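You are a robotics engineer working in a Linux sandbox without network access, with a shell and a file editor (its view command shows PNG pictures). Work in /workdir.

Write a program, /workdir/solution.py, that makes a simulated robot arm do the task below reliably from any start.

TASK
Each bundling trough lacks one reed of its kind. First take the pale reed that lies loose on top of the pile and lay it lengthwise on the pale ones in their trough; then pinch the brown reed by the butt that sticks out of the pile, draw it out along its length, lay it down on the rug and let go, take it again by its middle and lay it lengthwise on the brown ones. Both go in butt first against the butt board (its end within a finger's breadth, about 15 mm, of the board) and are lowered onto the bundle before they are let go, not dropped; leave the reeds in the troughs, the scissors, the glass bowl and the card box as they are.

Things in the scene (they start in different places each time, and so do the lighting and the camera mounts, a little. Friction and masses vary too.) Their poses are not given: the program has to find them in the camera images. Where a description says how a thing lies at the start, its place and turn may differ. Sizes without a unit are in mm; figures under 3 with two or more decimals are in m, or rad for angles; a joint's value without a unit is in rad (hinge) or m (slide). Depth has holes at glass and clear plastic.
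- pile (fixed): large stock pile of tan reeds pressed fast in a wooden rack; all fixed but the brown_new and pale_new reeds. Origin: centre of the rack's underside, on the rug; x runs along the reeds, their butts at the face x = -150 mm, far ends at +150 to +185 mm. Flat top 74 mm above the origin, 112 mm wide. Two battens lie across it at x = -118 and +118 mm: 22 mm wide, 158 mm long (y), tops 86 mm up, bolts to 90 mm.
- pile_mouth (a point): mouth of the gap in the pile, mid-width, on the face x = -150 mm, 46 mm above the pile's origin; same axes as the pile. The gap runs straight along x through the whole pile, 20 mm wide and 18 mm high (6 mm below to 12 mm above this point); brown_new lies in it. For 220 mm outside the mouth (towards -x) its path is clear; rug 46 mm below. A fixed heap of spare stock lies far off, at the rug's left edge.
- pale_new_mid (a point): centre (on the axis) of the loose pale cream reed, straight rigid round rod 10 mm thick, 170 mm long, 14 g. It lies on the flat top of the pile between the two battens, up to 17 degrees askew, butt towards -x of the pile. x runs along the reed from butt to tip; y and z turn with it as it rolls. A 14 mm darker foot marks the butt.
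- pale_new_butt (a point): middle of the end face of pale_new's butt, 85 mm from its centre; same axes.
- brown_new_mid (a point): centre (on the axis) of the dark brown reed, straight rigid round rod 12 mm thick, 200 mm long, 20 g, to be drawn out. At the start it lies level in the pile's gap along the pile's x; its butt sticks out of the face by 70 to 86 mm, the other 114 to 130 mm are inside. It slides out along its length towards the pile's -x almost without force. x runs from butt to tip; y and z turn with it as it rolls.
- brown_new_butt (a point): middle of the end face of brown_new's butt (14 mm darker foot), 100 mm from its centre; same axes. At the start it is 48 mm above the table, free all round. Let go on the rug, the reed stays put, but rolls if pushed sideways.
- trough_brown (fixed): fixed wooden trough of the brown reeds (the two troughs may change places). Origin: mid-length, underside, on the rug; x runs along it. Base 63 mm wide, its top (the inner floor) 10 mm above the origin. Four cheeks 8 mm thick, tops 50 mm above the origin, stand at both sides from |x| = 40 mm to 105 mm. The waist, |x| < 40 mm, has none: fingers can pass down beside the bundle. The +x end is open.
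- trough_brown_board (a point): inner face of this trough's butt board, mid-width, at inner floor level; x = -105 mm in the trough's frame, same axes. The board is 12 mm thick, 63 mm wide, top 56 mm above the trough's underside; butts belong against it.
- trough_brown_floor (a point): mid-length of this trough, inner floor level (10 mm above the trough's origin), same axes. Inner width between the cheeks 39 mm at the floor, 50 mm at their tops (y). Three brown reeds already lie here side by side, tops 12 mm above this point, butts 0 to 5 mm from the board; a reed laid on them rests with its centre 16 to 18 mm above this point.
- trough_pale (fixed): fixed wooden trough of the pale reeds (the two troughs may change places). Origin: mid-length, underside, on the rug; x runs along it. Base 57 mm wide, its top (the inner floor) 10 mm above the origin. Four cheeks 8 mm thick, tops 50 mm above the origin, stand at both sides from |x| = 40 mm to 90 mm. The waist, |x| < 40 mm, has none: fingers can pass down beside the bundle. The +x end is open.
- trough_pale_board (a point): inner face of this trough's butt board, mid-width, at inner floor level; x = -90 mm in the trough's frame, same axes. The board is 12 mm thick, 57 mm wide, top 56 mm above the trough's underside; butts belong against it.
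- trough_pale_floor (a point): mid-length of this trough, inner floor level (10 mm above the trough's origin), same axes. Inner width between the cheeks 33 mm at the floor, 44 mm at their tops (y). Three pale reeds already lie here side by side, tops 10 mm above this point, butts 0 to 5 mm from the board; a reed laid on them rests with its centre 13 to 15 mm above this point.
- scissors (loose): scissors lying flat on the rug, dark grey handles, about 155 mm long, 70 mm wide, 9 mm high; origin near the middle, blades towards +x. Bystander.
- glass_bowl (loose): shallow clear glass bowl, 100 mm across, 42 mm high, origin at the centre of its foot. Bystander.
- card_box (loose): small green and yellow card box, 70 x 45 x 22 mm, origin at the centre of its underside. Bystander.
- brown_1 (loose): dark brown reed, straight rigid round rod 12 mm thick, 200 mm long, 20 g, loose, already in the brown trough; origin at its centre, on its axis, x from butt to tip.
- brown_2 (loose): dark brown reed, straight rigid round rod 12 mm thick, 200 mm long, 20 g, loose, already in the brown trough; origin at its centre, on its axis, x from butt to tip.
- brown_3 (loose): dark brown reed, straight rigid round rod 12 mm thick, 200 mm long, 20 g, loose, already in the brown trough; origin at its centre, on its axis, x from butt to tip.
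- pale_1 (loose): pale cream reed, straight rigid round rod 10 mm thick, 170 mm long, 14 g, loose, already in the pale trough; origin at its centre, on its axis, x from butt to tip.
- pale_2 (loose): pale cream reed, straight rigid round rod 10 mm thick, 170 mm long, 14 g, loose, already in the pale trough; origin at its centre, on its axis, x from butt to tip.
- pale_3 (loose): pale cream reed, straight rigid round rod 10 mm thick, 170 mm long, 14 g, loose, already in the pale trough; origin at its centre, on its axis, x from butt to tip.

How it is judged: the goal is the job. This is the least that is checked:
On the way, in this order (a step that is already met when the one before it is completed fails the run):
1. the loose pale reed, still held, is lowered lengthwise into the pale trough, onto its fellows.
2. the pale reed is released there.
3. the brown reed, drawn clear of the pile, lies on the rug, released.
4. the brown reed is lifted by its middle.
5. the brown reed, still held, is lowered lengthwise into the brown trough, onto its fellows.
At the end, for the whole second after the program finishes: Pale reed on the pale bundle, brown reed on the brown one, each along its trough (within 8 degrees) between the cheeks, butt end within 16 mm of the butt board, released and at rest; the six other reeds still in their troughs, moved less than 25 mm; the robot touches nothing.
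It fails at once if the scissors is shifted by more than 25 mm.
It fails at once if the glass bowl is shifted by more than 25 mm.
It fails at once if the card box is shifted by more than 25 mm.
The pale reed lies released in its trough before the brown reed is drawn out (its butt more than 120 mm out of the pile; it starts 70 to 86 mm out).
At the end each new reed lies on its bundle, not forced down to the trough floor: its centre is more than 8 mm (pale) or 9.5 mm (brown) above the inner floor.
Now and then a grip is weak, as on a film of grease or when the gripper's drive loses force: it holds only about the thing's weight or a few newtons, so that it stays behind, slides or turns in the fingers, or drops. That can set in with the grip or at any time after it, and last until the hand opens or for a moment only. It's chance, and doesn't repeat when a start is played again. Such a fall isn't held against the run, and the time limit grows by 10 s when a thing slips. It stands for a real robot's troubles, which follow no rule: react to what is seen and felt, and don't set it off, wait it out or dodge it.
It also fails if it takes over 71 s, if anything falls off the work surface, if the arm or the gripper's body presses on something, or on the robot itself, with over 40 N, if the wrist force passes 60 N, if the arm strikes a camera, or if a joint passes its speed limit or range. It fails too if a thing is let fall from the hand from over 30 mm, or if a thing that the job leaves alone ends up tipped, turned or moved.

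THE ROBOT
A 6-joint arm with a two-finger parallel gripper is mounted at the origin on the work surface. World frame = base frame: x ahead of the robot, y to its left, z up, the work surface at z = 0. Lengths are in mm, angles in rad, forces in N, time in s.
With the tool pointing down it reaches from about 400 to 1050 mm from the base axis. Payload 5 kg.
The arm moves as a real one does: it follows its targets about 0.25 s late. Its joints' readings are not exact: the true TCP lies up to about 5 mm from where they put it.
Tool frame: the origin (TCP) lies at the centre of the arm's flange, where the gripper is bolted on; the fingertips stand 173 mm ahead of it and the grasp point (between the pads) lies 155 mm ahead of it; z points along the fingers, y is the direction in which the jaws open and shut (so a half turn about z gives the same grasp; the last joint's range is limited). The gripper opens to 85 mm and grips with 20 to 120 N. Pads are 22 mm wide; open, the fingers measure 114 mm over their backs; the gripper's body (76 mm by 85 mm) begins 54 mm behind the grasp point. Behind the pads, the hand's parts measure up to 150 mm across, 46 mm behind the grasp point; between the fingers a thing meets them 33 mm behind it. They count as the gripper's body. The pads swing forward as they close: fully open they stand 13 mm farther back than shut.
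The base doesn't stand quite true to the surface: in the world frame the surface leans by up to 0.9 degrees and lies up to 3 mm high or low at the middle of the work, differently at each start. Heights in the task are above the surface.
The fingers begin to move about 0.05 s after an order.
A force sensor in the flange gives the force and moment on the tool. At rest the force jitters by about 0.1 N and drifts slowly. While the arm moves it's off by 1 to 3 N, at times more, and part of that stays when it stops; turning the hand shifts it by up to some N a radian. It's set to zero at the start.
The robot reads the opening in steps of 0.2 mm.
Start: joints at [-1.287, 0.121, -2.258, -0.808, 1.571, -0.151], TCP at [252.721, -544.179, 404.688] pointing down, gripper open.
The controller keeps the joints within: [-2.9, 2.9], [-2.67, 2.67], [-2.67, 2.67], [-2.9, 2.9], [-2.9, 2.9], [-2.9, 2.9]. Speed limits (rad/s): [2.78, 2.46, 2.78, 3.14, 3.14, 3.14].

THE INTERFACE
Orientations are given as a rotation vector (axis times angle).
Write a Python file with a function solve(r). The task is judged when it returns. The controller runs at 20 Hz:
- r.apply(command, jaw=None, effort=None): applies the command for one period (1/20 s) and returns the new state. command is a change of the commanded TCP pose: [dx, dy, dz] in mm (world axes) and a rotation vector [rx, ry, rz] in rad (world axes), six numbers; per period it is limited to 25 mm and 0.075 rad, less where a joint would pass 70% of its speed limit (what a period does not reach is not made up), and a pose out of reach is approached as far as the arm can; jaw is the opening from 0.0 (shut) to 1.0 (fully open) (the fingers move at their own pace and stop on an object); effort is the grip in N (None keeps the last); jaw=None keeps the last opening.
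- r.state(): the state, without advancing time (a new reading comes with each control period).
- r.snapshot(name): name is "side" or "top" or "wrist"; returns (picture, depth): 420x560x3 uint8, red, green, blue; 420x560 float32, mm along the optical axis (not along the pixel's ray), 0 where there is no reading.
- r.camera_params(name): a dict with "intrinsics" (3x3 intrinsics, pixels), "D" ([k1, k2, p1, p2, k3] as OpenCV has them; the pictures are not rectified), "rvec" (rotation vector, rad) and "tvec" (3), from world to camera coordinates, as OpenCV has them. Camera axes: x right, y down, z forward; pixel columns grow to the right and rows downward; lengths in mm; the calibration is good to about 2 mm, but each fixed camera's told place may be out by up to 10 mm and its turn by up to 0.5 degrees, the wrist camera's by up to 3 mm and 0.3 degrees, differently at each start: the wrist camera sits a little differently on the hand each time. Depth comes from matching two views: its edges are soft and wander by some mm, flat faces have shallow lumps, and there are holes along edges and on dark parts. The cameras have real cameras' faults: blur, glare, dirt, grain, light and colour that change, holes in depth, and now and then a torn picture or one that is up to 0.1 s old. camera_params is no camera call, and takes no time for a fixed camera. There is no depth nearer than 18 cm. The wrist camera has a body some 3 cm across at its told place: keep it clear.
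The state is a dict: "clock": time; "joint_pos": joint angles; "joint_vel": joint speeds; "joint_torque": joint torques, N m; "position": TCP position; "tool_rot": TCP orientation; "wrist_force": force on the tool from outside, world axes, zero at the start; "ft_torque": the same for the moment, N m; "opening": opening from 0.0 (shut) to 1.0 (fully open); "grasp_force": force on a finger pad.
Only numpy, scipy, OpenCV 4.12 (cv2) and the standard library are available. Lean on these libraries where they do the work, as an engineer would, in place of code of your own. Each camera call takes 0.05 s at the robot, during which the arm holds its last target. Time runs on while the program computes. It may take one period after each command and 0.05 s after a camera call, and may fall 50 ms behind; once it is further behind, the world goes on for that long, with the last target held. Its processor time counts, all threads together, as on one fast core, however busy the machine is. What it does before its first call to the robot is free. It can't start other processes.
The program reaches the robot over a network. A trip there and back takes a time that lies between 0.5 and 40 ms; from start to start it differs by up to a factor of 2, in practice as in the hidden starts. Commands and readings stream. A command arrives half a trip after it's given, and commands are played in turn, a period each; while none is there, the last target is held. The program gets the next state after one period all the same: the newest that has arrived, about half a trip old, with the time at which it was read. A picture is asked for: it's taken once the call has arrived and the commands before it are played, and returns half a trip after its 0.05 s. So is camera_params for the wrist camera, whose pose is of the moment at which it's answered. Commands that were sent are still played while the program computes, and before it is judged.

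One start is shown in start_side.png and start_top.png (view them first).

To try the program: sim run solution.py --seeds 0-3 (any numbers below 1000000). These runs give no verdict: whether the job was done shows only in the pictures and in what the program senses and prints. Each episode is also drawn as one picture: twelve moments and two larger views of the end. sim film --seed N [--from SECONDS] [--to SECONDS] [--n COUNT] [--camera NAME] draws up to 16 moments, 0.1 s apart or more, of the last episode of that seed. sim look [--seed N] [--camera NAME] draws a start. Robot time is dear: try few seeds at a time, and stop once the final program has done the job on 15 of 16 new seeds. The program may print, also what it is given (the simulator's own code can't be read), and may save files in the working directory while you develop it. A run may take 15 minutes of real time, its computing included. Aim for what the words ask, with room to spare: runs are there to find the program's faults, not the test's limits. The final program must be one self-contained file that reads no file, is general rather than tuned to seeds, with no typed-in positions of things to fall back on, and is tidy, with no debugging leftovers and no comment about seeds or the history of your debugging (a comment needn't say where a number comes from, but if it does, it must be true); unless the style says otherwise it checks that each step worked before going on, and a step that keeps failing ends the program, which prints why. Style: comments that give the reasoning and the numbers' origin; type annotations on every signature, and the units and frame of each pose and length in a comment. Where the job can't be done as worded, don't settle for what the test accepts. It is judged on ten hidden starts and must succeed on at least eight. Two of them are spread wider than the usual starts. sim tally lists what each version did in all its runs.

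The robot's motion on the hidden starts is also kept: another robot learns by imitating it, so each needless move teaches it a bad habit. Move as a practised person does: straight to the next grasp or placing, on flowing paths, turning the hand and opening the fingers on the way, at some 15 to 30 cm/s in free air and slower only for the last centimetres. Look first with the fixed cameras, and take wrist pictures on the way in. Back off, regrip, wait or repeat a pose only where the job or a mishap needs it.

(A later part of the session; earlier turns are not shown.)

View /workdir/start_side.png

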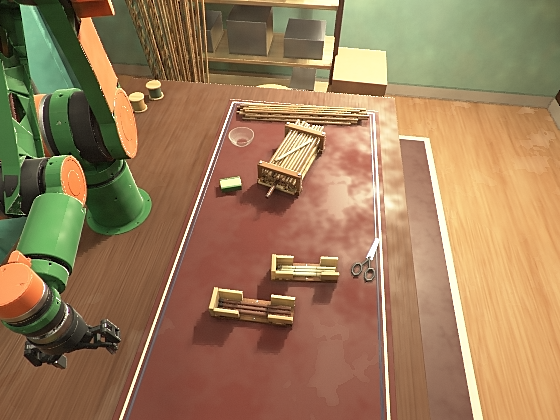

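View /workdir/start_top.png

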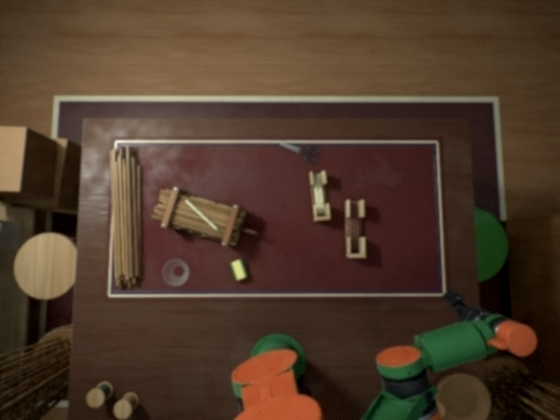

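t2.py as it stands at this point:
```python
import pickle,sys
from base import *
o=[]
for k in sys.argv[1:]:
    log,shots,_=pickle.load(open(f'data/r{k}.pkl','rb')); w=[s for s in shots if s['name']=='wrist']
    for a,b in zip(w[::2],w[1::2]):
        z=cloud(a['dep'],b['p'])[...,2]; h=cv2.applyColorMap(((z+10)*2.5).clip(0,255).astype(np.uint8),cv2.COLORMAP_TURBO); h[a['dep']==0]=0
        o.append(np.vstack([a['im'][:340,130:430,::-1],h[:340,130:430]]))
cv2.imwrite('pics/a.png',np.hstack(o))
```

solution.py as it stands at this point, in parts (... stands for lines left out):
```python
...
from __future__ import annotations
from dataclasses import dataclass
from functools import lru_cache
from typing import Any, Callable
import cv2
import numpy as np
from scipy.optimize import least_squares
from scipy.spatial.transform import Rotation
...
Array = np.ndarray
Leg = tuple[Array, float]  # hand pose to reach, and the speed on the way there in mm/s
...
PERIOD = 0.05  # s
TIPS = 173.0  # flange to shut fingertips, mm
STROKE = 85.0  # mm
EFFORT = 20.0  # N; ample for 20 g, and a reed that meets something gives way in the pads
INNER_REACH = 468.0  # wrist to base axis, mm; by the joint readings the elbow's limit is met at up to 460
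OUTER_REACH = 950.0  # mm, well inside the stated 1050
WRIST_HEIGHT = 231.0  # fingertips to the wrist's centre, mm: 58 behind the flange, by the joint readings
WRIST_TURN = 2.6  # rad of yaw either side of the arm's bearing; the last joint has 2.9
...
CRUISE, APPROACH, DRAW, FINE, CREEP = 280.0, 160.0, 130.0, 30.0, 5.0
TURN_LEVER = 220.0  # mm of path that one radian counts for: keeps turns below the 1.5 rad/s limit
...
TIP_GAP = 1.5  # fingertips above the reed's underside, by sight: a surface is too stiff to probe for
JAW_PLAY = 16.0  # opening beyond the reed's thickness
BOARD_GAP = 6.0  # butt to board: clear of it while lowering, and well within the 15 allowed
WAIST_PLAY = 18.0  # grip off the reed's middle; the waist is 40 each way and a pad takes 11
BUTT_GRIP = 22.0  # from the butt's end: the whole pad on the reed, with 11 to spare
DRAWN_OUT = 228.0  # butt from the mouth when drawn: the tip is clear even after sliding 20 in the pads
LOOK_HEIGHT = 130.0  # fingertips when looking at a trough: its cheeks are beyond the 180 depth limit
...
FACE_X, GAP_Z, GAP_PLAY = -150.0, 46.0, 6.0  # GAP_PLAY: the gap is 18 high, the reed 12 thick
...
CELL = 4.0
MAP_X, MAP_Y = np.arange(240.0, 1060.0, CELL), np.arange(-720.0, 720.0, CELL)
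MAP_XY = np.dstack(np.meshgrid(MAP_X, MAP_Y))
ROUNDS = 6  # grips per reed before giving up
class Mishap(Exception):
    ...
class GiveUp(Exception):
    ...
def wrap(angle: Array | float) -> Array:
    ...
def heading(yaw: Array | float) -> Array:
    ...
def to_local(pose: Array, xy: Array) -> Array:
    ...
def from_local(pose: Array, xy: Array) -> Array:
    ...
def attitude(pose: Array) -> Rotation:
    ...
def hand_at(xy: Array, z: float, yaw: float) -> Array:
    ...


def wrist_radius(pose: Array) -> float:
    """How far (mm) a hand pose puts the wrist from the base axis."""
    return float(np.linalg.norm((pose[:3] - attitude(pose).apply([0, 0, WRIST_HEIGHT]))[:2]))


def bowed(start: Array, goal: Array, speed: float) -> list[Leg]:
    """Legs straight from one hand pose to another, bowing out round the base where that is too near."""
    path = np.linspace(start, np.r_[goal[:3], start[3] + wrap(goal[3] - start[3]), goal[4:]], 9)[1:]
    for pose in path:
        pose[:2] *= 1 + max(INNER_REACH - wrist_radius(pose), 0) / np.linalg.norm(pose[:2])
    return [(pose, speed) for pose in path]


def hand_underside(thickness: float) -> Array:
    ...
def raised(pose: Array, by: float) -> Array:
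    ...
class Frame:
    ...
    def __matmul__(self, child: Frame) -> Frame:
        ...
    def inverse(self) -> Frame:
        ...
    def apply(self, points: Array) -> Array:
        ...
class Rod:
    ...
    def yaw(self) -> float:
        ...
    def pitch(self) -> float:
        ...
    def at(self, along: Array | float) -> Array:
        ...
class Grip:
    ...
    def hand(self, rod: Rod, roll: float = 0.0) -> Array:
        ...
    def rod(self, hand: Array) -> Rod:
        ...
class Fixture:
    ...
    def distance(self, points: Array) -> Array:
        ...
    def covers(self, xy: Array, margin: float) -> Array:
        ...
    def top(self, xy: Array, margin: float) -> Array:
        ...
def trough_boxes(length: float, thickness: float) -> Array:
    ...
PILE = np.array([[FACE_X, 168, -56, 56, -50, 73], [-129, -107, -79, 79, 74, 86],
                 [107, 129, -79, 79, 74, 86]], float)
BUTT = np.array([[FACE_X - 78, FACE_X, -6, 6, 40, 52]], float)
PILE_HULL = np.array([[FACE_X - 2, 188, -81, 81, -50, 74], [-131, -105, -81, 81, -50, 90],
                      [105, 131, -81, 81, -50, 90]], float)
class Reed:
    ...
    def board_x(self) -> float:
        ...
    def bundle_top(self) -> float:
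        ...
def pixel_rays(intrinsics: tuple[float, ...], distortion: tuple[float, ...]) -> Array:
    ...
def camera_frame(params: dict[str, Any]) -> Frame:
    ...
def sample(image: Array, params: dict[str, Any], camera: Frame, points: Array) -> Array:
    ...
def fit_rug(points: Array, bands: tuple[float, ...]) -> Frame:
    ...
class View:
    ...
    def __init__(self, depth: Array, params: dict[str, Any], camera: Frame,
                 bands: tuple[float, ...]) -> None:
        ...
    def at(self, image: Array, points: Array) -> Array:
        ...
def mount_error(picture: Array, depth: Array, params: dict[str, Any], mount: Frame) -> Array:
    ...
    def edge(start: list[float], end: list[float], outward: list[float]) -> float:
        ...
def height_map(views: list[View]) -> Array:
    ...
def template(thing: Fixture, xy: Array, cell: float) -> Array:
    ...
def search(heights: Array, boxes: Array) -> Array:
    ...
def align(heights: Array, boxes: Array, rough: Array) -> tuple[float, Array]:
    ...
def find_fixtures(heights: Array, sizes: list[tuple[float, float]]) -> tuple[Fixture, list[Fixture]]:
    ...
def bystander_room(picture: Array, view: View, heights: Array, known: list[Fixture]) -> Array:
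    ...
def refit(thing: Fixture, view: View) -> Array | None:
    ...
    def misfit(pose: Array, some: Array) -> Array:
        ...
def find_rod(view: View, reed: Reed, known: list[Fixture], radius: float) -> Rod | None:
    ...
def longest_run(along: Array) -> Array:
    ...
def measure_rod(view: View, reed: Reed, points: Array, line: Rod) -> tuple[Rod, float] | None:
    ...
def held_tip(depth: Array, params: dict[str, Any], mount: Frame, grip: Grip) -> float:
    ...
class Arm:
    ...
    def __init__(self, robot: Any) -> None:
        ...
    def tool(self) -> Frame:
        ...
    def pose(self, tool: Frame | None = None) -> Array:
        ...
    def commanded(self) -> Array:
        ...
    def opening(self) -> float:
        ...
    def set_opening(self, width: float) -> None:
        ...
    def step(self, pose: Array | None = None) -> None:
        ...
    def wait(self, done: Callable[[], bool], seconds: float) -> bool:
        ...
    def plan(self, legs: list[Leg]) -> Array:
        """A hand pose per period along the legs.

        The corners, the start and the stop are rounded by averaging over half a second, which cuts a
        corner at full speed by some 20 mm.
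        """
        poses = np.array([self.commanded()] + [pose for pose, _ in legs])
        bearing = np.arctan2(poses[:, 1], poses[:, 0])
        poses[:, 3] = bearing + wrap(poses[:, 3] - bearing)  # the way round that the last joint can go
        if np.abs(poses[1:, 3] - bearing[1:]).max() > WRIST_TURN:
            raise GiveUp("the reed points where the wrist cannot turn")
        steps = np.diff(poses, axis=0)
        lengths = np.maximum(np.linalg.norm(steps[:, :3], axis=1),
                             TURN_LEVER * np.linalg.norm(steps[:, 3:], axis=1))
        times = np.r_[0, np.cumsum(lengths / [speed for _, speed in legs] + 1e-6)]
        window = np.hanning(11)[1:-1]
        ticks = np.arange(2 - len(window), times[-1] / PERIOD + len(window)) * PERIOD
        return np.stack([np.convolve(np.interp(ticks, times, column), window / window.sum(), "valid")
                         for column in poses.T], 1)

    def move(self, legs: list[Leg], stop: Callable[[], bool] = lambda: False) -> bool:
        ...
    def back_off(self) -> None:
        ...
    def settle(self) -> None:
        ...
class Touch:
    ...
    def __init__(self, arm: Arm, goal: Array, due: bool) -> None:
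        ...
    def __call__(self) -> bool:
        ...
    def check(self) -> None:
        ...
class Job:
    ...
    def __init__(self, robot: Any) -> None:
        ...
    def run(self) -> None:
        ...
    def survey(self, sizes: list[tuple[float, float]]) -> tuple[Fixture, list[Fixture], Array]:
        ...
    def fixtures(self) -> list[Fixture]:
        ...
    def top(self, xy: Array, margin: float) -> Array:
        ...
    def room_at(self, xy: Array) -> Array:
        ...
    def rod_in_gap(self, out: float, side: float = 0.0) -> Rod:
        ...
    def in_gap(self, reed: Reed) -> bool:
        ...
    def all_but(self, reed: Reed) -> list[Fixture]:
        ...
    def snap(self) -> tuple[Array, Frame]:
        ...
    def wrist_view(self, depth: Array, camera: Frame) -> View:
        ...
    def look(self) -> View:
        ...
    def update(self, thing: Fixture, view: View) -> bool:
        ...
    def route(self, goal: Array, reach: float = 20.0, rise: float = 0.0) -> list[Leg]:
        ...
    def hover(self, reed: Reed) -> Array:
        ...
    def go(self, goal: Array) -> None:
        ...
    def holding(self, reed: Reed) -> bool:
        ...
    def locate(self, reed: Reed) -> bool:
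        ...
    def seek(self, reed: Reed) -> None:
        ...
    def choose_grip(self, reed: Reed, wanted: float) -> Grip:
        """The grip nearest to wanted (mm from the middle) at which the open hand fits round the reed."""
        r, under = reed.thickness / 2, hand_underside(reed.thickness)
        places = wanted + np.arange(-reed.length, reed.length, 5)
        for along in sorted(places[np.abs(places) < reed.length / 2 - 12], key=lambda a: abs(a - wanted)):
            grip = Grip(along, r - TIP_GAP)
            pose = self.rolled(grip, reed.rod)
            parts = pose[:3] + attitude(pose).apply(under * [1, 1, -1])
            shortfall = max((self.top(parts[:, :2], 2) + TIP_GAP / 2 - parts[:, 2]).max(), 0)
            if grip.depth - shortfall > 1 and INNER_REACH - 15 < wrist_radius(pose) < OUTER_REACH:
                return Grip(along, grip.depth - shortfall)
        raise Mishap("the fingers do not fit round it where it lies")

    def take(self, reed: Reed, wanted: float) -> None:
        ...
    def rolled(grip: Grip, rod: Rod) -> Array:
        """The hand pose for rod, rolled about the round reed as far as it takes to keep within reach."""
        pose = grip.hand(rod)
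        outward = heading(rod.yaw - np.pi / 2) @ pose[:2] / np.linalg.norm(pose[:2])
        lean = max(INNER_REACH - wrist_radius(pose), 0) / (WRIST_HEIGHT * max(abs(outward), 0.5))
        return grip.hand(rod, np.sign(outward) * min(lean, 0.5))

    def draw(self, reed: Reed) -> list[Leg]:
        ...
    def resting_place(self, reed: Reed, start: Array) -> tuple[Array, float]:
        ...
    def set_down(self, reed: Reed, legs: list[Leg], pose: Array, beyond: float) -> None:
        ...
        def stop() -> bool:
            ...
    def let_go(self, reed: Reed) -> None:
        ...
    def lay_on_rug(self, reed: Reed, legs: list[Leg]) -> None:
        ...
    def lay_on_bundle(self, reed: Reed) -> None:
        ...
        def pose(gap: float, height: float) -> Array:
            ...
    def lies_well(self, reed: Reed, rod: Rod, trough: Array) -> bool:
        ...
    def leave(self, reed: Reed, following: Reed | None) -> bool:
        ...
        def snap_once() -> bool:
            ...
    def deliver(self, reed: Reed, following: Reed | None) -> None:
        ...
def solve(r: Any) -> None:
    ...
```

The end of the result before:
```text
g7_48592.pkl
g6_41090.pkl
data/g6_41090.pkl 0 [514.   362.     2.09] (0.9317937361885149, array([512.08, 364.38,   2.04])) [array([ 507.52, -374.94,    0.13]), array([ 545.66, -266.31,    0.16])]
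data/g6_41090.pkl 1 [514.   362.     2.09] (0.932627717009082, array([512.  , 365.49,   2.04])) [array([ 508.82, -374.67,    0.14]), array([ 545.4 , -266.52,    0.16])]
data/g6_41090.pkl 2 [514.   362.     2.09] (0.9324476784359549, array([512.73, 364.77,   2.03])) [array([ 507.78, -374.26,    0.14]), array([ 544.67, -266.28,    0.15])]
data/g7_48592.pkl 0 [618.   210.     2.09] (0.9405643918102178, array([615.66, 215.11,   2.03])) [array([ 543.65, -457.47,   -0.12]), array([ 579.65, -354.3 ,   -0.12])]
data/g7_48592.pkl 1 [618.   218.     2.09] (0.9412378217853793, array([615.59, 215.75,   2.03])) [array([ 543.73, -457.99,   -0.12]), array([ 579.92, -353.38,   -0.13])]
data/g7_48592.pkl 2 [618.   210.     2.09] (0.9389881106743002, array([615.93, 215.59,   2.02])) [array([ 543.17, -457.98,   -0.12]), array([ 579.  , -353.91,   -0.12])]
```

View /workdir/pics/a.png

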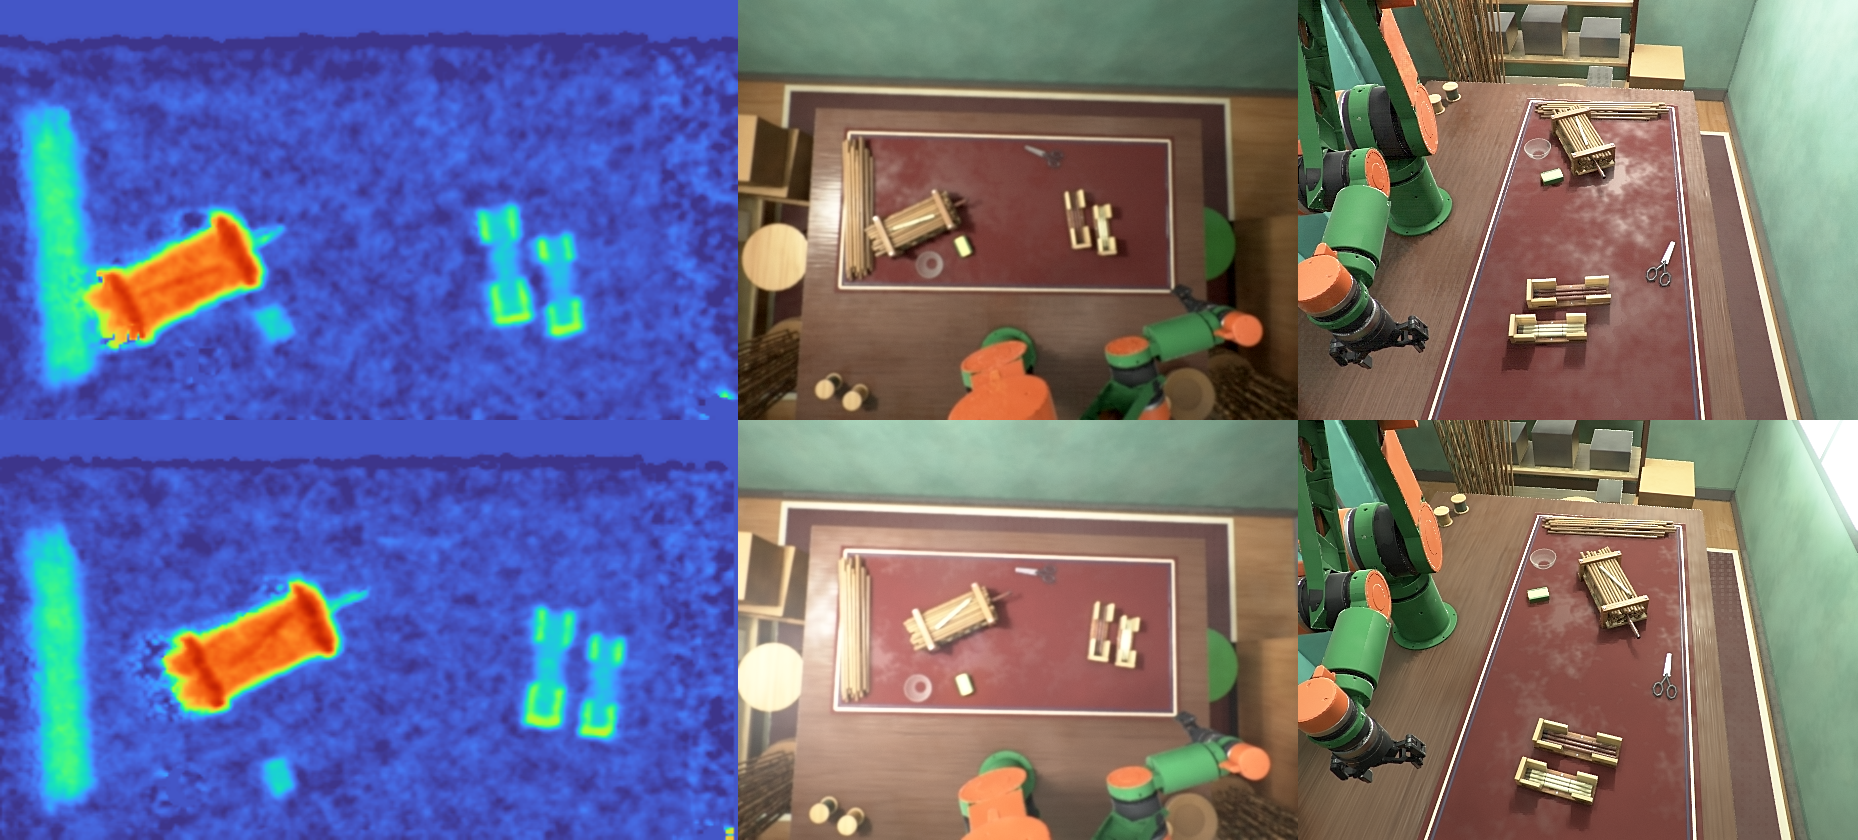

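```bash
cd /workdir; python3 - <<'E'
exec(open('ed.py').read())
rep('''def bowed(''','''def unwound(pose: Array) -> Array:
    """The hand pose with its yaw within a half turn of the arm's bearing, as the last joint has it."""
    bearing = np.arctan2(pose[1], pose[0])
    return np.r_[pose[:3], bearing + wrap(pose[3] - bearing), pose[4:]]


def bowed(''')
rep("np.linspace(start, np.r_[goal[:3], start[3] + wrap(goal[3] - start[3]), goal[4:]], 9)[1:]","np.linspace(unwound(start), unwound(goal), 9)[1:]")
between("        poses = np.array([self.commanded()]","            raise GiveUp(\"the reed points","""        poses = np.array([unwound(self.commanded())] + [unwound(pose) for pose, _ in legs])
        if np.abs(poses[1:, 3] - np.arctan2(poses[1:, 1], poses[1:, 0])).max() > WRIST_TURN:
""")
save()
E
cat > t8.py <<'E'
import pickle,glob,solution as S
from solution import *
np.set_printoptions(precision=2,suppress=True,linewidth=200)
E=cv2.findTransformECC; sc=[]
def e(*a):
    try: o=E(*a)
    except cv2.error: sc.append(0); raise
    sc.append(round(o[0],3)); return o
cv2.findTransformECC=e
for f in sorted(glob.glob('data/[gs]*.pkl')):
    d=pickle.load(open(f,'rb'))
    if f[5]=='g': sh=[(d[n][0][1],d[n+'_p']) for n in('top','side')]
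    else: sh=[([x for x in d[1] if x['name']==n and 'dep' in x][0]['dep'],[x for x in d[1] if x['name']==n and 'p' in x][0]['p']) for n in('top','side')]
    H=height_map([View(a,p,camera_frame(p),(15,8,5,4)) for a,p in sh]); sc.clear(); p,t=find_fixtures(H,[(170.,10.),(200.,12.)]); print(f[5:],p.pose,sc)
E
python3 t8.py
```

```text
g0_18334.pkl [492.32 248.61   1.66] [0.93, 0.897, 0.929, 0.767, 0.839, 0.738, 0.701, 0.627, 0.916, 0.748]
g1_6606.pkl [519.09 185.4    1.7 ] [0.936, 0.904, 0.937, 0.784, 0.824, 0.743, 0.63, 0.61, 0.895, 0.764]
g2_31328.pkl [592.7  328.86   1.42] [0.926, 0.889, 0.926, 0.769, 0.841, 0.729, 0.721, 0.644, 0.933, 0.802]
g3_13625.pkl [595.84 178.01   1.21] [0.928, 0.898, 0.906, 0.738, 0.843, 0.722, 0.645, 0.577, 0.875, 0.768]
g4_7658.pkl [565.74 227.13   1.61] [0.934, 0.906, 0.925, 0.76, 0.828, 0.73, 0.766, 0.638, 0.937, 0.792]
g5_11012.pkl [520.79 349.25   1.76] [0.928, 0.883, 0.779, 0.932, 0.73, 0.832, 0.723, 0.615, 0.93, 0.784]
g6_41090.pkl [512.08 364.38   2.04] [0.932, 0.888, 0.912, 0.755, 0.801, 0.712, 0.699, 0.588, 0.909, 0.765]
g7_48592.pkl [615.66 215.11   2.03] [0.941, 0.907, 0.949, 0.779, 0.837, 0.734, 0.75, 0.639, 0.942, 0.803]
s10653.pkl [616.16 280.89   1.39] [0.931, 0.896, 0.747, 0.671, 0.947, 0.808, 0.735, 0.917, 0.75, 0.87]
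s1066.pkl [465.12 156.37   1.52] [0.943, 0.906, 0.937, 0.787, 0.847, 0.751, 0.756, 0.64, 0.947, 0.814]
s12128.pkl [538.56 261.96   1.96] [0.937, 0.906, 0.919, 0.74, 0.852, 0.733, 0.739, 0.609, 0.928, 0.79]
s13625.pkl [596.33 177.97   1.21] [0.931, 0.901, 0.924, 0.791, 0.853, 0.767, 0.716, 0.615, 0.914, 0.808]
s18334.pkl [492.9  248.72   1.66] [0.935, 0.902, 0.923, 0.794, 0.855, 0.78, 0.724, 0.635, 0.922, 0.77]
s21691.pkl [626.13 202.75   0.9 ] [0.933, 0.895, 0.927, 0.765, 0.854, 0.744, 0.717, 0.591, 0.911, 0.766]
s23174.pkl [567.6  260.19   1.97] [0.928, 0.895, 0.95, 0.798, 0.867, 0.771, 0.635, 0.734, 0.813, 0.939]
s313.pkl [607.86 338.99   1.65] [0.93, 0.89, 0.919, 0.781, 0.828, 0.734, 0.532, 0.718, 0.787, 0.934]
s31328.pkl [592.62 329.34   1.42] [0.926, 0.888, 0.931, 0.773, 0.844, 0.736, 0.688, 0.613, 0.916, 0.783]
s36044.pkl [673.1  164.1    1.16] [0.925, 0.893, 0.936, 0.786, 0.836, 0.74, 0.751, 0.637, 0.923, 0.781]
s3991.pkl [632.4  171.34   1.13] [0.932, 0.894, 0.949, 0.783, 0.849, 0.742, 0.732, 0.62, 0.939, 0.795]
s425.pkl [656.38 207.5    1.25] [0.93, 0.9, 0.947, 0.777, 0.855, 0.743, 0.687, 0.613, 0.916, 0.76]
s48799.pkl [596.15 285.65   1.38] [0.935, 0.901, 0.93, 0.756, 0.848, 0.723, 0.734, 0.625, 0.927, 0.769]
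s6606.pkl [519.66 186.24   1.7 ] [0.936, 0.905, 0.933, 0.791, 0.815, 0.731, 0.677, 0.588, 0.902, 0.754]
s7217.pkl [456.1  224.58   1.42] [0.927, 0.89, 0.939, 0.776, 0.845, 0.749, 0.721, 0.697, 0.937, 0.802]
s789.pkl [608.14 265.13   1.72] [0.929, 0.896, 0.926, 0.772, 0.851, 0.751, 0.704, 0.622, 0.927, 0.812]
```

```bash
cd /workdir; cat > sweep.py <<'E'
import solution as S, collections,sys
from solution import *
np.set_printoptions(precision=2,suppress=True,linewidth=200)
class Fake:
    def __init__(s): s.p=np.array([252.7,-544.2,404.7]); s.R=Rotation.from_rotvec([-2.648,1.69,0]); s.o=1; s.t=0; s.d=10; s.q6=[]; s.rho=[]; s.mx=np.zeros(2)
    def state(s): return dict(clock=s.t,position=s.p,tool_rot=s.R.as_rotvec(),wrist_force=np.zeros(3),opening=s.o,grasp_force=20.)
    def apply(s,c,jaw,effort):
        s.p=s.p+c[:3]; s.R=Rotation.from_rotvec(c[3:])*s.R; s.o=max(jaw,s.d/85); s.t+=.05; M=s.R.as_matrix(); s.mx=np.maximum(s.mx,[np.linalg.norm(c[:3]),np.linalg.norm(c[3:])])
        w=s.p-58.14*M[:,2]; r=np.hypot(*w[:2]); q1=np.arctan2(w[1],w[0])-np.arcsin(90.3/r); th=np.arctan2(-M[:2,2]@heading(q1),-M[2,2])
        s.rho.append(np.hypot(np.sqrt(r*r-90.3**2)-257.54*np.cos(th),w[2]+257.54*np.sin(th)-349)); s.q6.append(wrap(q1-np.arctan2(M[1,0],M[0,0]))); return s.state()
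class J(Job):
    def __init__(s,f,pile,tp,tb):
        s.robot=f; s.arm=Arm(f); s.pile=Fixture(PILE,pile); s.room=np.full(MAP_XY.shape[:2],200.); s.wrist=s.mount=None
        s.pale=Reed('pale',170.,10.,Fixture(trough_boxes(170,10),tp),Rod(np.r_[pile[:2],79],np.r_[heading(pile[2]+g.uniform(-.3,.3)),0])); s.brown=Reed('brown',200.,12.,Fixture(trough_boxes(200,12),tb),s.rod_in_gap(78),needs_rug=True)
    def locate(s,reed): s.go(s.hover(reed)); s.robot.d=reed.thickness; S.held_tip=lambda *a:reed.length/2; return True
    def look(s): return type('V',(),dict(depth=0))
    def update(s,*a): return True
    def leave(s,reed,fo):
        if fo: s.arm.move(s.route(s.hover(fo),rise=135))
        return True
g=np.random.default_rng(int(sys.argv[1])); n=0; C=collections.Counter()
while n<70:
    pile=g.uniform([440,150,.8],[700,370,2.3]); a=g.uniform([430,-330,-.35],[630,-110,.35]); b=g.uniform([410,-480,-.35],[620,-300,.35])
    if a[1]-b[1]<105 or Fixture(trough_boxes(200,12),a).covers(from_local(pile,np.array([[-262,0],[-170,80],[-170,-80]])),5).any(): continue
    n+=1; f=Fake(); j=J(f,pile,*((a,b) if n%2 else (b,a)))
    try: j.run(); r='ok'
    except GiveUp as e: r=str(e)
    if r=='ok' and (min(f.rho)<193.7 or np.abs(f.q6).max()>2.85 or f.mx[0]>18 or f.mx[1]>.075): r='limit'
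    C[r]+=1
    if r!='ok': print(r,pile,a,b,round(min(f.rho)),np.argmin(f.rho)*.05,np.abs(f.q6).max().round(2),f.mx,round(f.t,1))
print(C)
E
for i in 1 2 3 4; do OMP_NUM_THREADS=1 python3 sweep.py $i > sw$i.txt & done; wait; cat sw?.txt
```

```text
limit [562.7  210.29   0.81] [ 559.14 -171.62    0.23] [ 469.19 -441.26    0.1 ] 181 15.850000000000001 1.33 [14.    0.05] 25.6
limit [508.73 213.43   0.95] [ 578.19 -186.85    0.07] [ 417.15 -402.7     0.13] 180 14.200000000000001 1.51 [14.    0.05] 24.2
brown reed, 13.3 s: the fingers do not fit round it where it lies
brown reed, 13.7 s: the fingers do not fit round it where it lies
brown reed, 14.2 s: the fingers do not fit round it where it lies
brown reed, 14.6 s: the fingers do not fit round it where it lies
brown reed, 15.1 s: the fingers do not fit round it where it lies
brown reed, 15.5 s: the fingers do not fit round it where it lies
the brown reed is not on its bundle after 6 grips [440.71 230.49   0.89] [ 558.   -319.76   -0.3 ] [ 426.79 -431.08    0.05] 208 2.6500000000000004 1.06 [14.    0.05] 15.5
Counter({'ok': 67, 'limit': 2, 'the brown reed is not on its bundle after 6 grips': 1})
limit [471.64 249.91   1.  ] [ 480.79 -221.51    0.26] [ 437.78 -448.64    0.14] 157 16.6 1.48 [14.    0.06] 27.6
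Counter({'ok': 69, 'limit': 1})
limit [486.59 344.37   0.98] [ 472.57 -171.55   -0.14] [ 434.97 -464.38    0.21] 148 17.25 1.23 [14.    0.04] 28.0
brown reed, 11.9 s: the fingers do not fit round it where it lies
brown reed, 12.3 s: the fingers do not fit round it where it lies
brown reed, 12.8 s: the fingers do not fit round it where it lies
brown reed, 13.2 s: the fingers do not fit round it where it lies
brown reed, 13.7 s: the fingers do not fit round it where it lies
brown reed, 14.1 s: the fingers do not fit round it where it lies
the brown reed is not on its bundle after 6 grips [470.09 221.45   0.88] [ 476.98 -168.58    0.31] [ 615.87 -467.73   -0.07] 208 5.800000000000001 1.09 [14.    0.05] 14.1
brown reed, 14.4 s: the fingers do not fit round it where it lies
brown reed, 14.8 s: the fingers do not fit round it where it lies
brown reed, 15.3 s: the fingers do not fit round it where it lies
brown reed, 15.7 s: the fingers do not fit round it where it lies
brown reed, 16.2 s: the fingers do not fit round it where it lies
brown reed, 16.6 s: the fingers do not fit round it where it lies
the brown reed is not on its bundle after 6 grips [441.03 323.65   0.91] [ 437.91 -117.47    0.01] [ 605.04 -318.52    0.16] 209 2.5500000000000003 0.99 [14.    0.03] 16.6
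limit [499.75 259.79   0.93] [ 485.91 -267.2    -0.23] [ 497.38 -468.62   -0.33] 154 16.45 1.38 [14.02  0.04] 27.2
limit [564.2  189.88   0.8 ] [ 514.35 -235.78    0.03] [ 436.18 -390.31   -0.14] 189 15.25 1.34 [14.    0.04] 24.9
Counter({'ok': 65, 'limit': 3, 'the brown reed is not on its bundle after 6 grips': 2})
limit [539.4  312.68   0.86] [ 613.01 -211.82    0.22] [ 467.95 -412.3    -0.11] 158 15.55 1.15 [14.    0.04] 26.2
limit [542.25 179.16   0.86] [ 580.44 -165.86   -0.26] [ 540.74 -433.64    0.28] 192 15.4 1.86 [14.    0.06] 25.8
limit [561.86 347.43   0.85] [ 506.18 -230.71    0.13] [ 562.97 -479.41   -0.28] 175 16.1 1.04 [14.    0.04] 27.2
limit [595.85 301.85   2.14] [ 435.03 -111.22   -0.02] [ 597.75 -469.59   -0.15] 183 10.8 2.25 [14.    0.06] 25.5
limit [499.01 351.19   0.96] [ 530.23 -197.95   -0.  ] [ 422.7  -386.52   -0.26] 150 15.700000000000001 1.18 [14.    0.04] 27.2
limit [496.42 321.92   0.97] [ 533.27 -254.78    0.34] [ 570.63 -428.82    0.34] 154 15.700000000000001 1.27 [14.    0.04] 27.2
limit [472.43 309.37   0.92] [ 532.   -233.64    0.22] [ 428.62 -346.68   -0.12] 119 16.0 1.26 [14.    0.05] 27.1
limit [483.46 335.11   1.07] [ 508.44 -254.23   -0.2 ] [ 526.51 -415.13    0.31] 177 15.700000000000001 1.39 [14.    0.05] 26.2
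limit [495.26 196.13   0.82] [ 449.13 -148.04   -0.32] [ 508.48 -442.92    0.1 ] 138 16.3 1.39 [14.    0.05] 26.5
Counter({'ok': 61, 'limit': 9})
```

```bash
cd /workdir; python3 - <<'E'
exec(open('ed.py').read())
between("        pose = grip.hand(rod)\n        outward","    def draw(",'''        outward = np.sign(heading(rod.yaw - np.pi / 2) @ rod.at(grip.along)[:2])
        for lean in np.arange(0, 0.61, 0.03):  # much further and the knuckles would hang below the reed
            pose = grip.hand(rod, outward * lean)
            if wrist_radius(pose) > INNER_REACH:
                break
        return pose

''')
rep('''            grip = Grip(along, r - TIP_GAP)
            pose = self.rolled(grip, reed.rod)
            parts = pose[:3] + attitude(pose).apply(under * [1, 1, -1])
            shortfall = max((self.top(parts[:, :2], 2) + TIP_GAP / 2 - parts[:, 2]).max(), 0)
            if grip.depth - shortfall > 1 and INNER_REACH - 15 < wrist_radius(pose) < OUTER_REACH:
                return Grip(along, grip.depth - shortfall)
''','''            grip = Grip(along, r - TIP_GAP)
            # Upright also serves a little inside INNER_REACH: the elbow has more room near the rug.
            for pose in (self.rolled(grip, reed.rod),):
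                pass
''') if 0 else None
save()
E
for i in 1 2 3 4; do OMP_NUM_THREADS=1 python3 sweep.py $i > sw$i.txt & done; wait; cat sw?.txt | grep -v '^brown reed'
```

```text
the brown reed is not on its bundle after 6 grips [440.71 230.49   0.89] [ 558.   -319.76   -0.3 ] [ 426.79 -431.08    0.05] 208 2.6500000000000004 1.1 [14.    0.05] 15.5
Counter({'ok': 69, 'the brown reed is not on its bundle after 6 grips': 1})
limit [471.64 249.91   1.  ] [ 480.79 -221.51    0.26] [ 437.78 -448.64    0.14] 187 16.2 1.52 [14.    0.05] 26.4
Counter({'ok': 69, 'limit': 1})
limit [486.59 344.37   0.98] [ 472.57 -171.55   -0.14] [ 434.97 -464.38    0.21] 179 17.3 1.25 [14.    0.04] 28.0
limit [470.09 221.45   0.88] [ 476.98 -168.58    0.31] [ 615.87 -467.73   -0.07] 159 14.5 1.44 [14.    0.05] 25.7
the brown reed is not on its bundle after 6 grips [441.03 323.65   0.91] [ 437.91 -117.47    0.01] [ 605.04 -318.52    0.16] 209 2.5500000000000003 1.01 [14.    0.03] 16.6
limit [499.75 259.79   0.93] [ 485.91 -267.2    -0.23] [ 497.38 -468.62   -0.33] 186 16.45 1.39 [14.02  0.04] 27.1
Counter({'ok': 66, 'limit': 3, 'the brown reed is not on its bundle after 6 grips': 1})
limit [539.4  312.68   0.86] [ 613.01 -211.82    0.22] [ 467.95 -412.3    -0.11] 187 15.55 1.17 [14.    0.04] 26.2
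limit [595.85 301.85   2.14] [ 435.03 -111.22   -0.02] [ 597.75 -469.59   -0.15] 183 10.8 2.25 [14.    0.06] 25.5
limit [499.01 351.19   0.96] [ 530.23 -197.95   -0.  ] [ 422.7  -386.52   -0.26] 179 15.700000000000001 1.19 [14.    0.04] 27.1
limit [496.42 321.92   0.97] [ 533.27 -254.78    0.34] [ 570.63 -428.82    0.34] 185 15.75 1.28 [14.    0.04] 27.2
limit [472.43 309.37   0.92] [ 532.   -233.64    0.22] [ 428.62 -346.68   -0.12] 144 16.0 1.32 [14.    0.05] 27.2
limit [495.26 196.13   0.82] [ 449.13 -148.04   -0.32] [ 508.48 -442.92    0.1 ] 162 16.2 1.46 [14.    0.05] 26.6
Counter({'ok': 64, 'limit': 6})
```

```bash
cd /workdir; sim run solution.py --seeds 1001,1008,19,25 | grep -v -e printed: -e drawn;  sim run solution.py --seeds 2000-2015 | grep -v -e printed: -e drawn; python3 - <<'E'
import cv2,glob,numpy as np
o=[]
for s in range(2000,2016):
    f=sorted(glob.glob(f'pics/film_*_{s}.png'))
    if f: im=cv2.imread(f[-1])[675:,:600]; im=cv2.resize(im,(450,338)); cv2.putText(im,str(s),(380,20),0,.6,(0,255,0),2); o.append(im)
while len(o)%4:o.append(o[0]*0)
cv2.imwrite('pics/a.png',np.vstack([np.hstack(o[i:i+4]) for i in range(0,len(o),4)]))
E
sim tally
```

View /workdir/pics/a.png

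```text
seed 1001: ran (31.73 s, 0.33 s of it while the program computed)
  peaks (forces smoothed over 0.04 s; joint_speed as a share of its limit): {'wrist_N': 9.91, 'joint_speed': 0.27}
    Both reeds lie on their bundles.
seed 1008: ran (32.92 s, 0.32 s of it while the program computed)
  peaks (forces smoothed over 0.04 s; joint_speed as a share of its limit): {'wrist_N': 12.58, 'joint_speed': 0.26}
    Both reeds lie on their bundles.
seed 19: ran (30.13 s, 0.26 s of it while the program computed)
  peaks (forces smoothed over 0.04 s; joint_speed as a share of its limit): {'wrist_N': 13.83, 'joint_speed': 0.28}
    Both reeds lie on their bundles.
seed 25: ran (34.59 s, 0.31 s of it while the program computed)
  peaks (forces smoothed over 0.04 s; joint_speed as a share of its limit): {'wrist_N': 11.4, 'joint_speed': 0.33}
    pale reed, 6.7 s: it slipped out of the fingers
    Both reeds lie on their bundles.
4 run
seed 2000: ran (33.2 s, 0.28 s of it while the program computed)
  peaks (forces smoothed over 0.04 s; joint_speed as a share of its limit): {'wrist_N': 13.85, 'joint_speed': 0.26}
    Both reeds lie on their bundles.
seed 2001: ran (40.59 s, 0.28 s of it while the program computed)
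  peaks (forces smoothed over 0.04 s; joint_speed as a share of its limit): {'wrist_N': 12.82, 'joint_speed': 0.34}
    pale reed, 7.3 s: it slipped out of the fingers
    brown reed, 29.5 s: it slipped out of the fingers
    Both reeds lie on their bundles.
seed 2002: ran (30.3 s, 0.4 s of it while the program computed)
  peaks (forces smoothed over 0.04 s; joint_speed as a share of its limit): {'wrist_N': 10.48, 'joint_speed': 0.31}
    Both reeds lie on their bundles.
seed 2003: ran (30.98 s, 0.42 s of it while the program computed)
  peaks (forces smoothed over 0.04 s; joint_speed as a share of its limit): {'wrist_N': 11.01, 'joint_speed': 0.32}
    Both reeds lie on their bundles.
seed 2004: ran (32.79 s, 0.23 s of it while the program computed)
  peaks (forces smoothed over 0.04 s; joint_speed as a share of its limit): {'wrist_N': 13.06, 'joint_speed': 0.32}
    Both reeds lie on their bundles.
seed 2005: ran (31.42 s, 0.22 s of it while the program computed)
  peaks (forces smoothed over 0.04 s; joint_speed as a share of its limit): {'wrist_N': 12.04, 'joint_speed': 0.25}
    Both reeds lie on their bundles.
seed 2006: ran (31.47 s, 0.28 s of it while the program computed)
  peaks (forces smoothed over 0.04 s; joint_speed as a share of its limit): {'wrist_N': 8.02, 'joint_speed': 0.35}
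    Both reeds lie on their bundles.
seed 2007: ran (30.67 s, 0.33 s of it while the program computed)
  peaks (forces smoothed over 0.04 s; joint_speed as a share of its limit): {'wrist_N': 12.83, 'joint_speed': 0.32}
    Both reeds lie on their bundles.
seed 2008: ran (33.64 s, 0.22 s of it while the program computed)
  peaks (forces smoothed over 0.04 s; joint_speed as a share of its limit): {'wrist_N': 13.8, 'joint_speed': 0.31}
    brown reed, 23.3 s: it slipped out of the fingers
    Both reeds lie on their bundles.
seed 2009: ran (35.93 s, 0.18 s of it while the program computed)
  peaks (forces smoothed over 0.04 s; joint_speed as a share of its limit): {'wrist_N': 12.4, 'joint_speed': 0.28}
    pale reed, 7.3 s: it slipped out of the fingers
    Both reeds lie on their bundles.
seed 2010: ran (29.42 s, 0.21 s of it while the program computed)
  peaks (forces smoothed over 0.04 s; joint_speed as a share of its limit): {'wrist_N': 12.55, 'joint_speed': 0.32}
    brown reed, 18.2 s: it slipped out of the fingers
    Both reeds lie on their bundles.
seed 2011: ran (30.34 s, 0.17 s of it while the program computed)
  peaks (forces smoothed over 0.04 s; joint_speed as a share of its limit): {'wrist_N': 12.03, 'joint_speed': 0.28}
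    Both reeds lie on their bundles.
seed 2012: ran (30.52 s, 0.15 s of it while the program computed)
  peaks (forces smoothed over 0.04 s; joint_speed as a share of its limit): {'wrist_N': 11.07, 'joint_speed': 0.26}
    Both reeds lie on their bundles.
seed 2013: ran (31.25 s, 0.23 s of it while the program computed)
  peaks (forces smoothed over 0.04 s; joint_speed as a share of its limit): {'wrist_N': 13.38, 'joint_speed': 0.3}
    Both reeds lie on their bundles.
seed 2014: ran (29.5 s, 0.19 s of it while the program computed)
  peaks (forces smoothed over 0.04 s; joint_speed as a share of its limit): {'wrist_N': 14.92, 'joint_speed': 0.26}
    Both reeds lie on their bundles.
seed 2015: ran (34.92 s, 0.23 s of it while the program computed)
  peaks (forces smoothed over 0.04 s; joint_speed as a share of its limit): {'wrist_N': 12.87, 'joint_speed': 0.31}
    brown reed, 24.8 s: it slipped out of the fingers
    Both reeds lie on their bundles.
16 run
version 1, grab.py: 8 runs, on seeds 0-5,1001,1008; peak wrist force 0 N, highest fall 0 mm, largest shift of a thing to be left alone 0 mm
version 2, dev.py: 2 runs, on seeds 2-3; peak wrist force 69 N, highest fall 0 mm, largest shift of a thing to be left alone 0 mm
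version 3, dev.py: 2 runs, on seeds 0-1; peak wrist force 1 N, highest fall 0 mm, largest shift of a thing to be left alone 0 mm
version 4, dev.py: 2 runs, on seeds 2-3; peak wrist force 13 N, highest fall 0 mm, largest shift of a thing to be left alone 7 mm
version 5, dev.py: 4 runs, on seeds 1,11,19,25; peak wrist force 25 N, highest fall 0 mm, largest shift of a thing to be left alone 5 mm
version 6, dev.py: 6 runs, on seeds 0,6,16,19,24-25; peak wrist force 17 N, highest fall 0 mm, largest shift of a thing to be left alone 6 mm
version 7, dev.py: 3 runs, on seeds 0,2-3; peak wrist force 37 N, highest fall 95 mm, largest shift of a thing to be left alone 4 mm
version 8, dev.py: 1 runs, on seeds 3; peak wrist force 21 N, highest fall 14 mm, largest shift of a thing to be left alone 3 mm
version 9, dev.py: 6 runs, on seeds 40-45; peak wrist force 17 N, highest fall 0 mm, largest shift of a thing to be left alone 6 mm
version 10, solution.py: 16 runs, on seeds 1000-1015; peak wrist force 20 N, highest fall 0 mm, largest shift of a thing to be left alone 6 mm
version 11, solution.py as it stands: 20 runs, on seeds 19,25,1001,1008,2000-2015; peak wrist force 15 N, highest fall 8 mm, largest shift of a thing to be left alone 6 mm
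```

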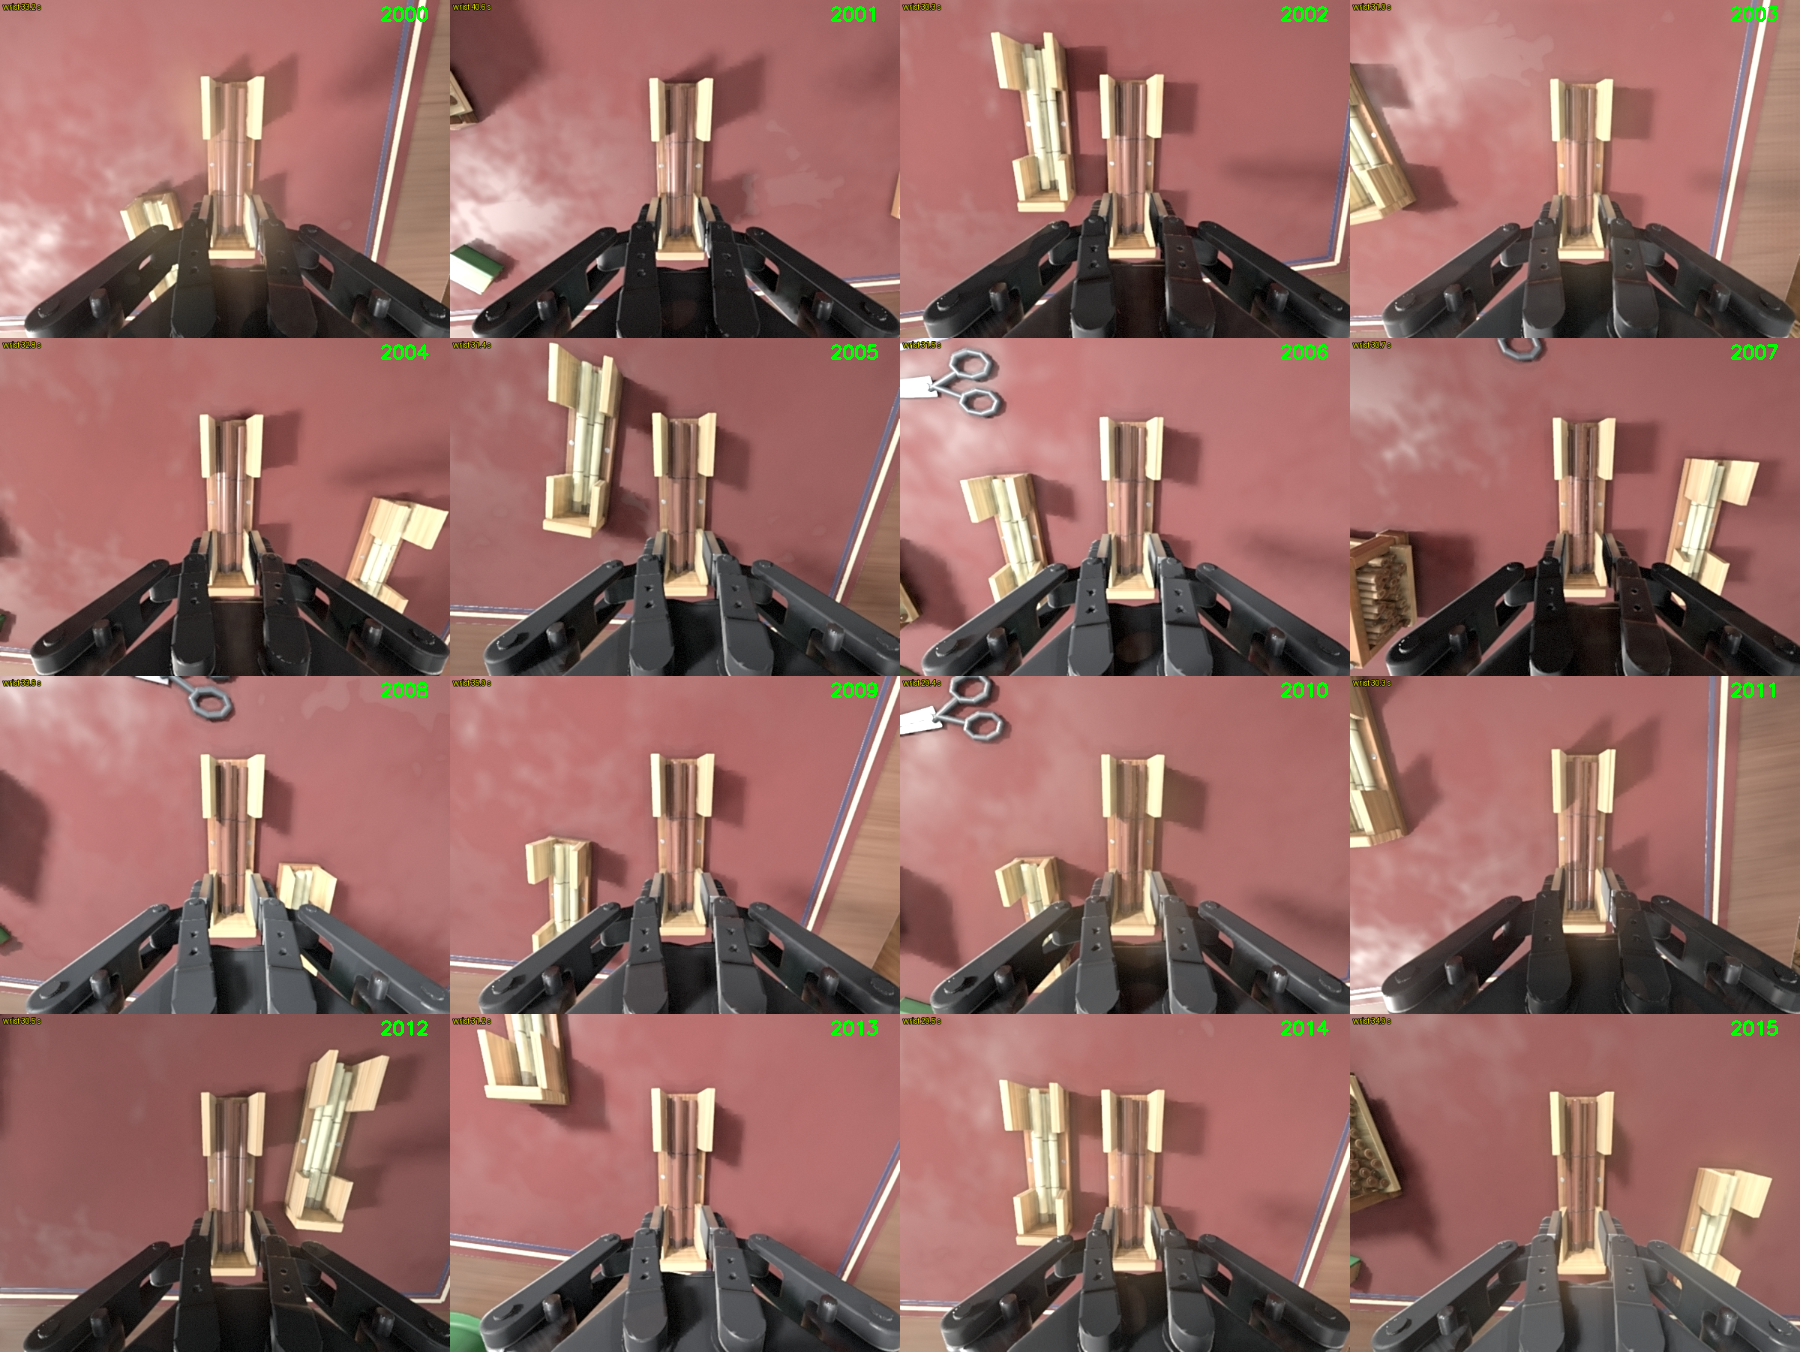

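```bash
cd /workdir; sim film --seed 2010 --from 16.5 --to 24 --n 16 --camera side; grep -n -i -e seed -e debug -e 'open(' solution.py; python3 - <<'E'
import ast
t=ast.parse(open('/workdir/solution.py').read())
print([n.name for n in ast.walk(t) if isinstance(n,ast.FunctionDef) and (n.returns is None or any(a.annotation is None and a.arg!='self' for a in n.args.args))])
E
cp "$(ls -t pics/*.png | head -1)" pics/b.png
```

View /workdir/pics/b.png

```text
picture: /workdir/pics/part_0_2010.png
[]
```

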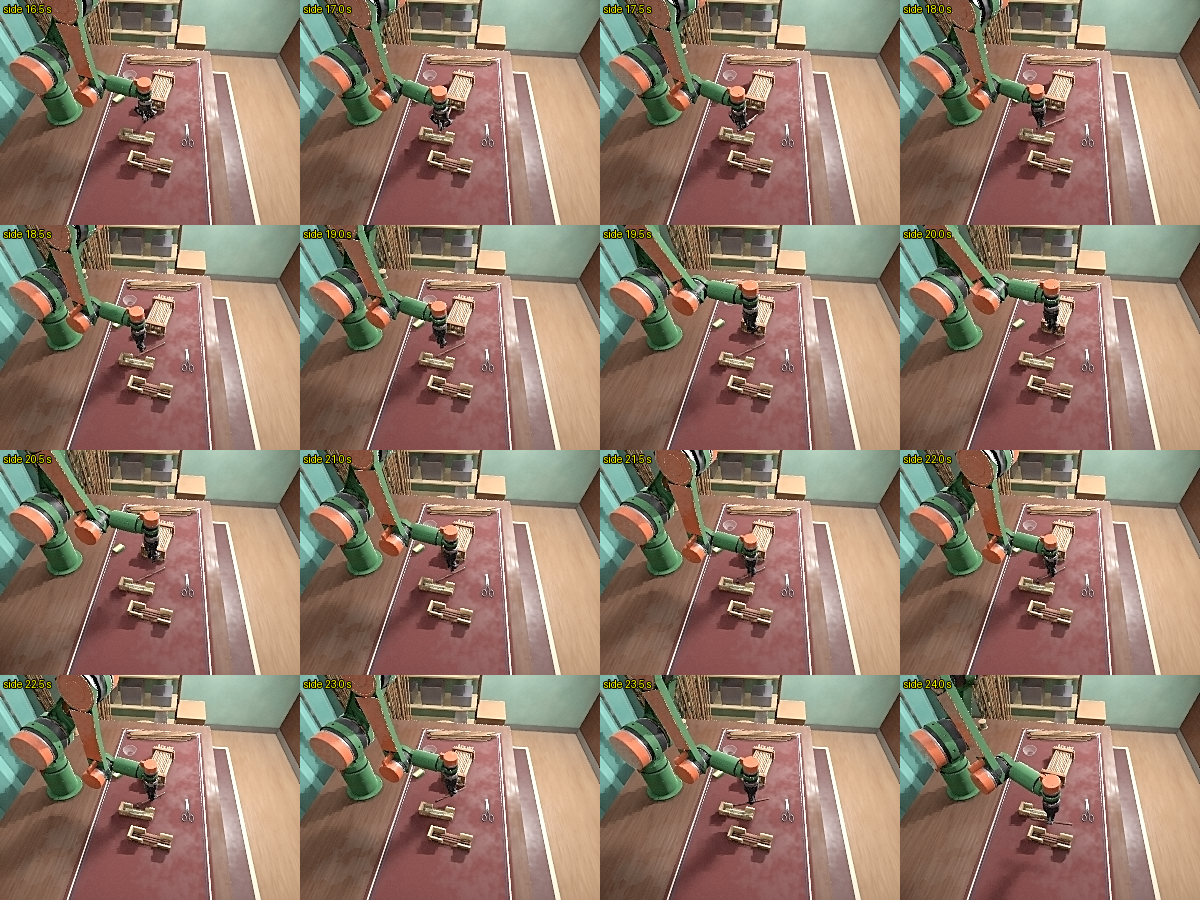

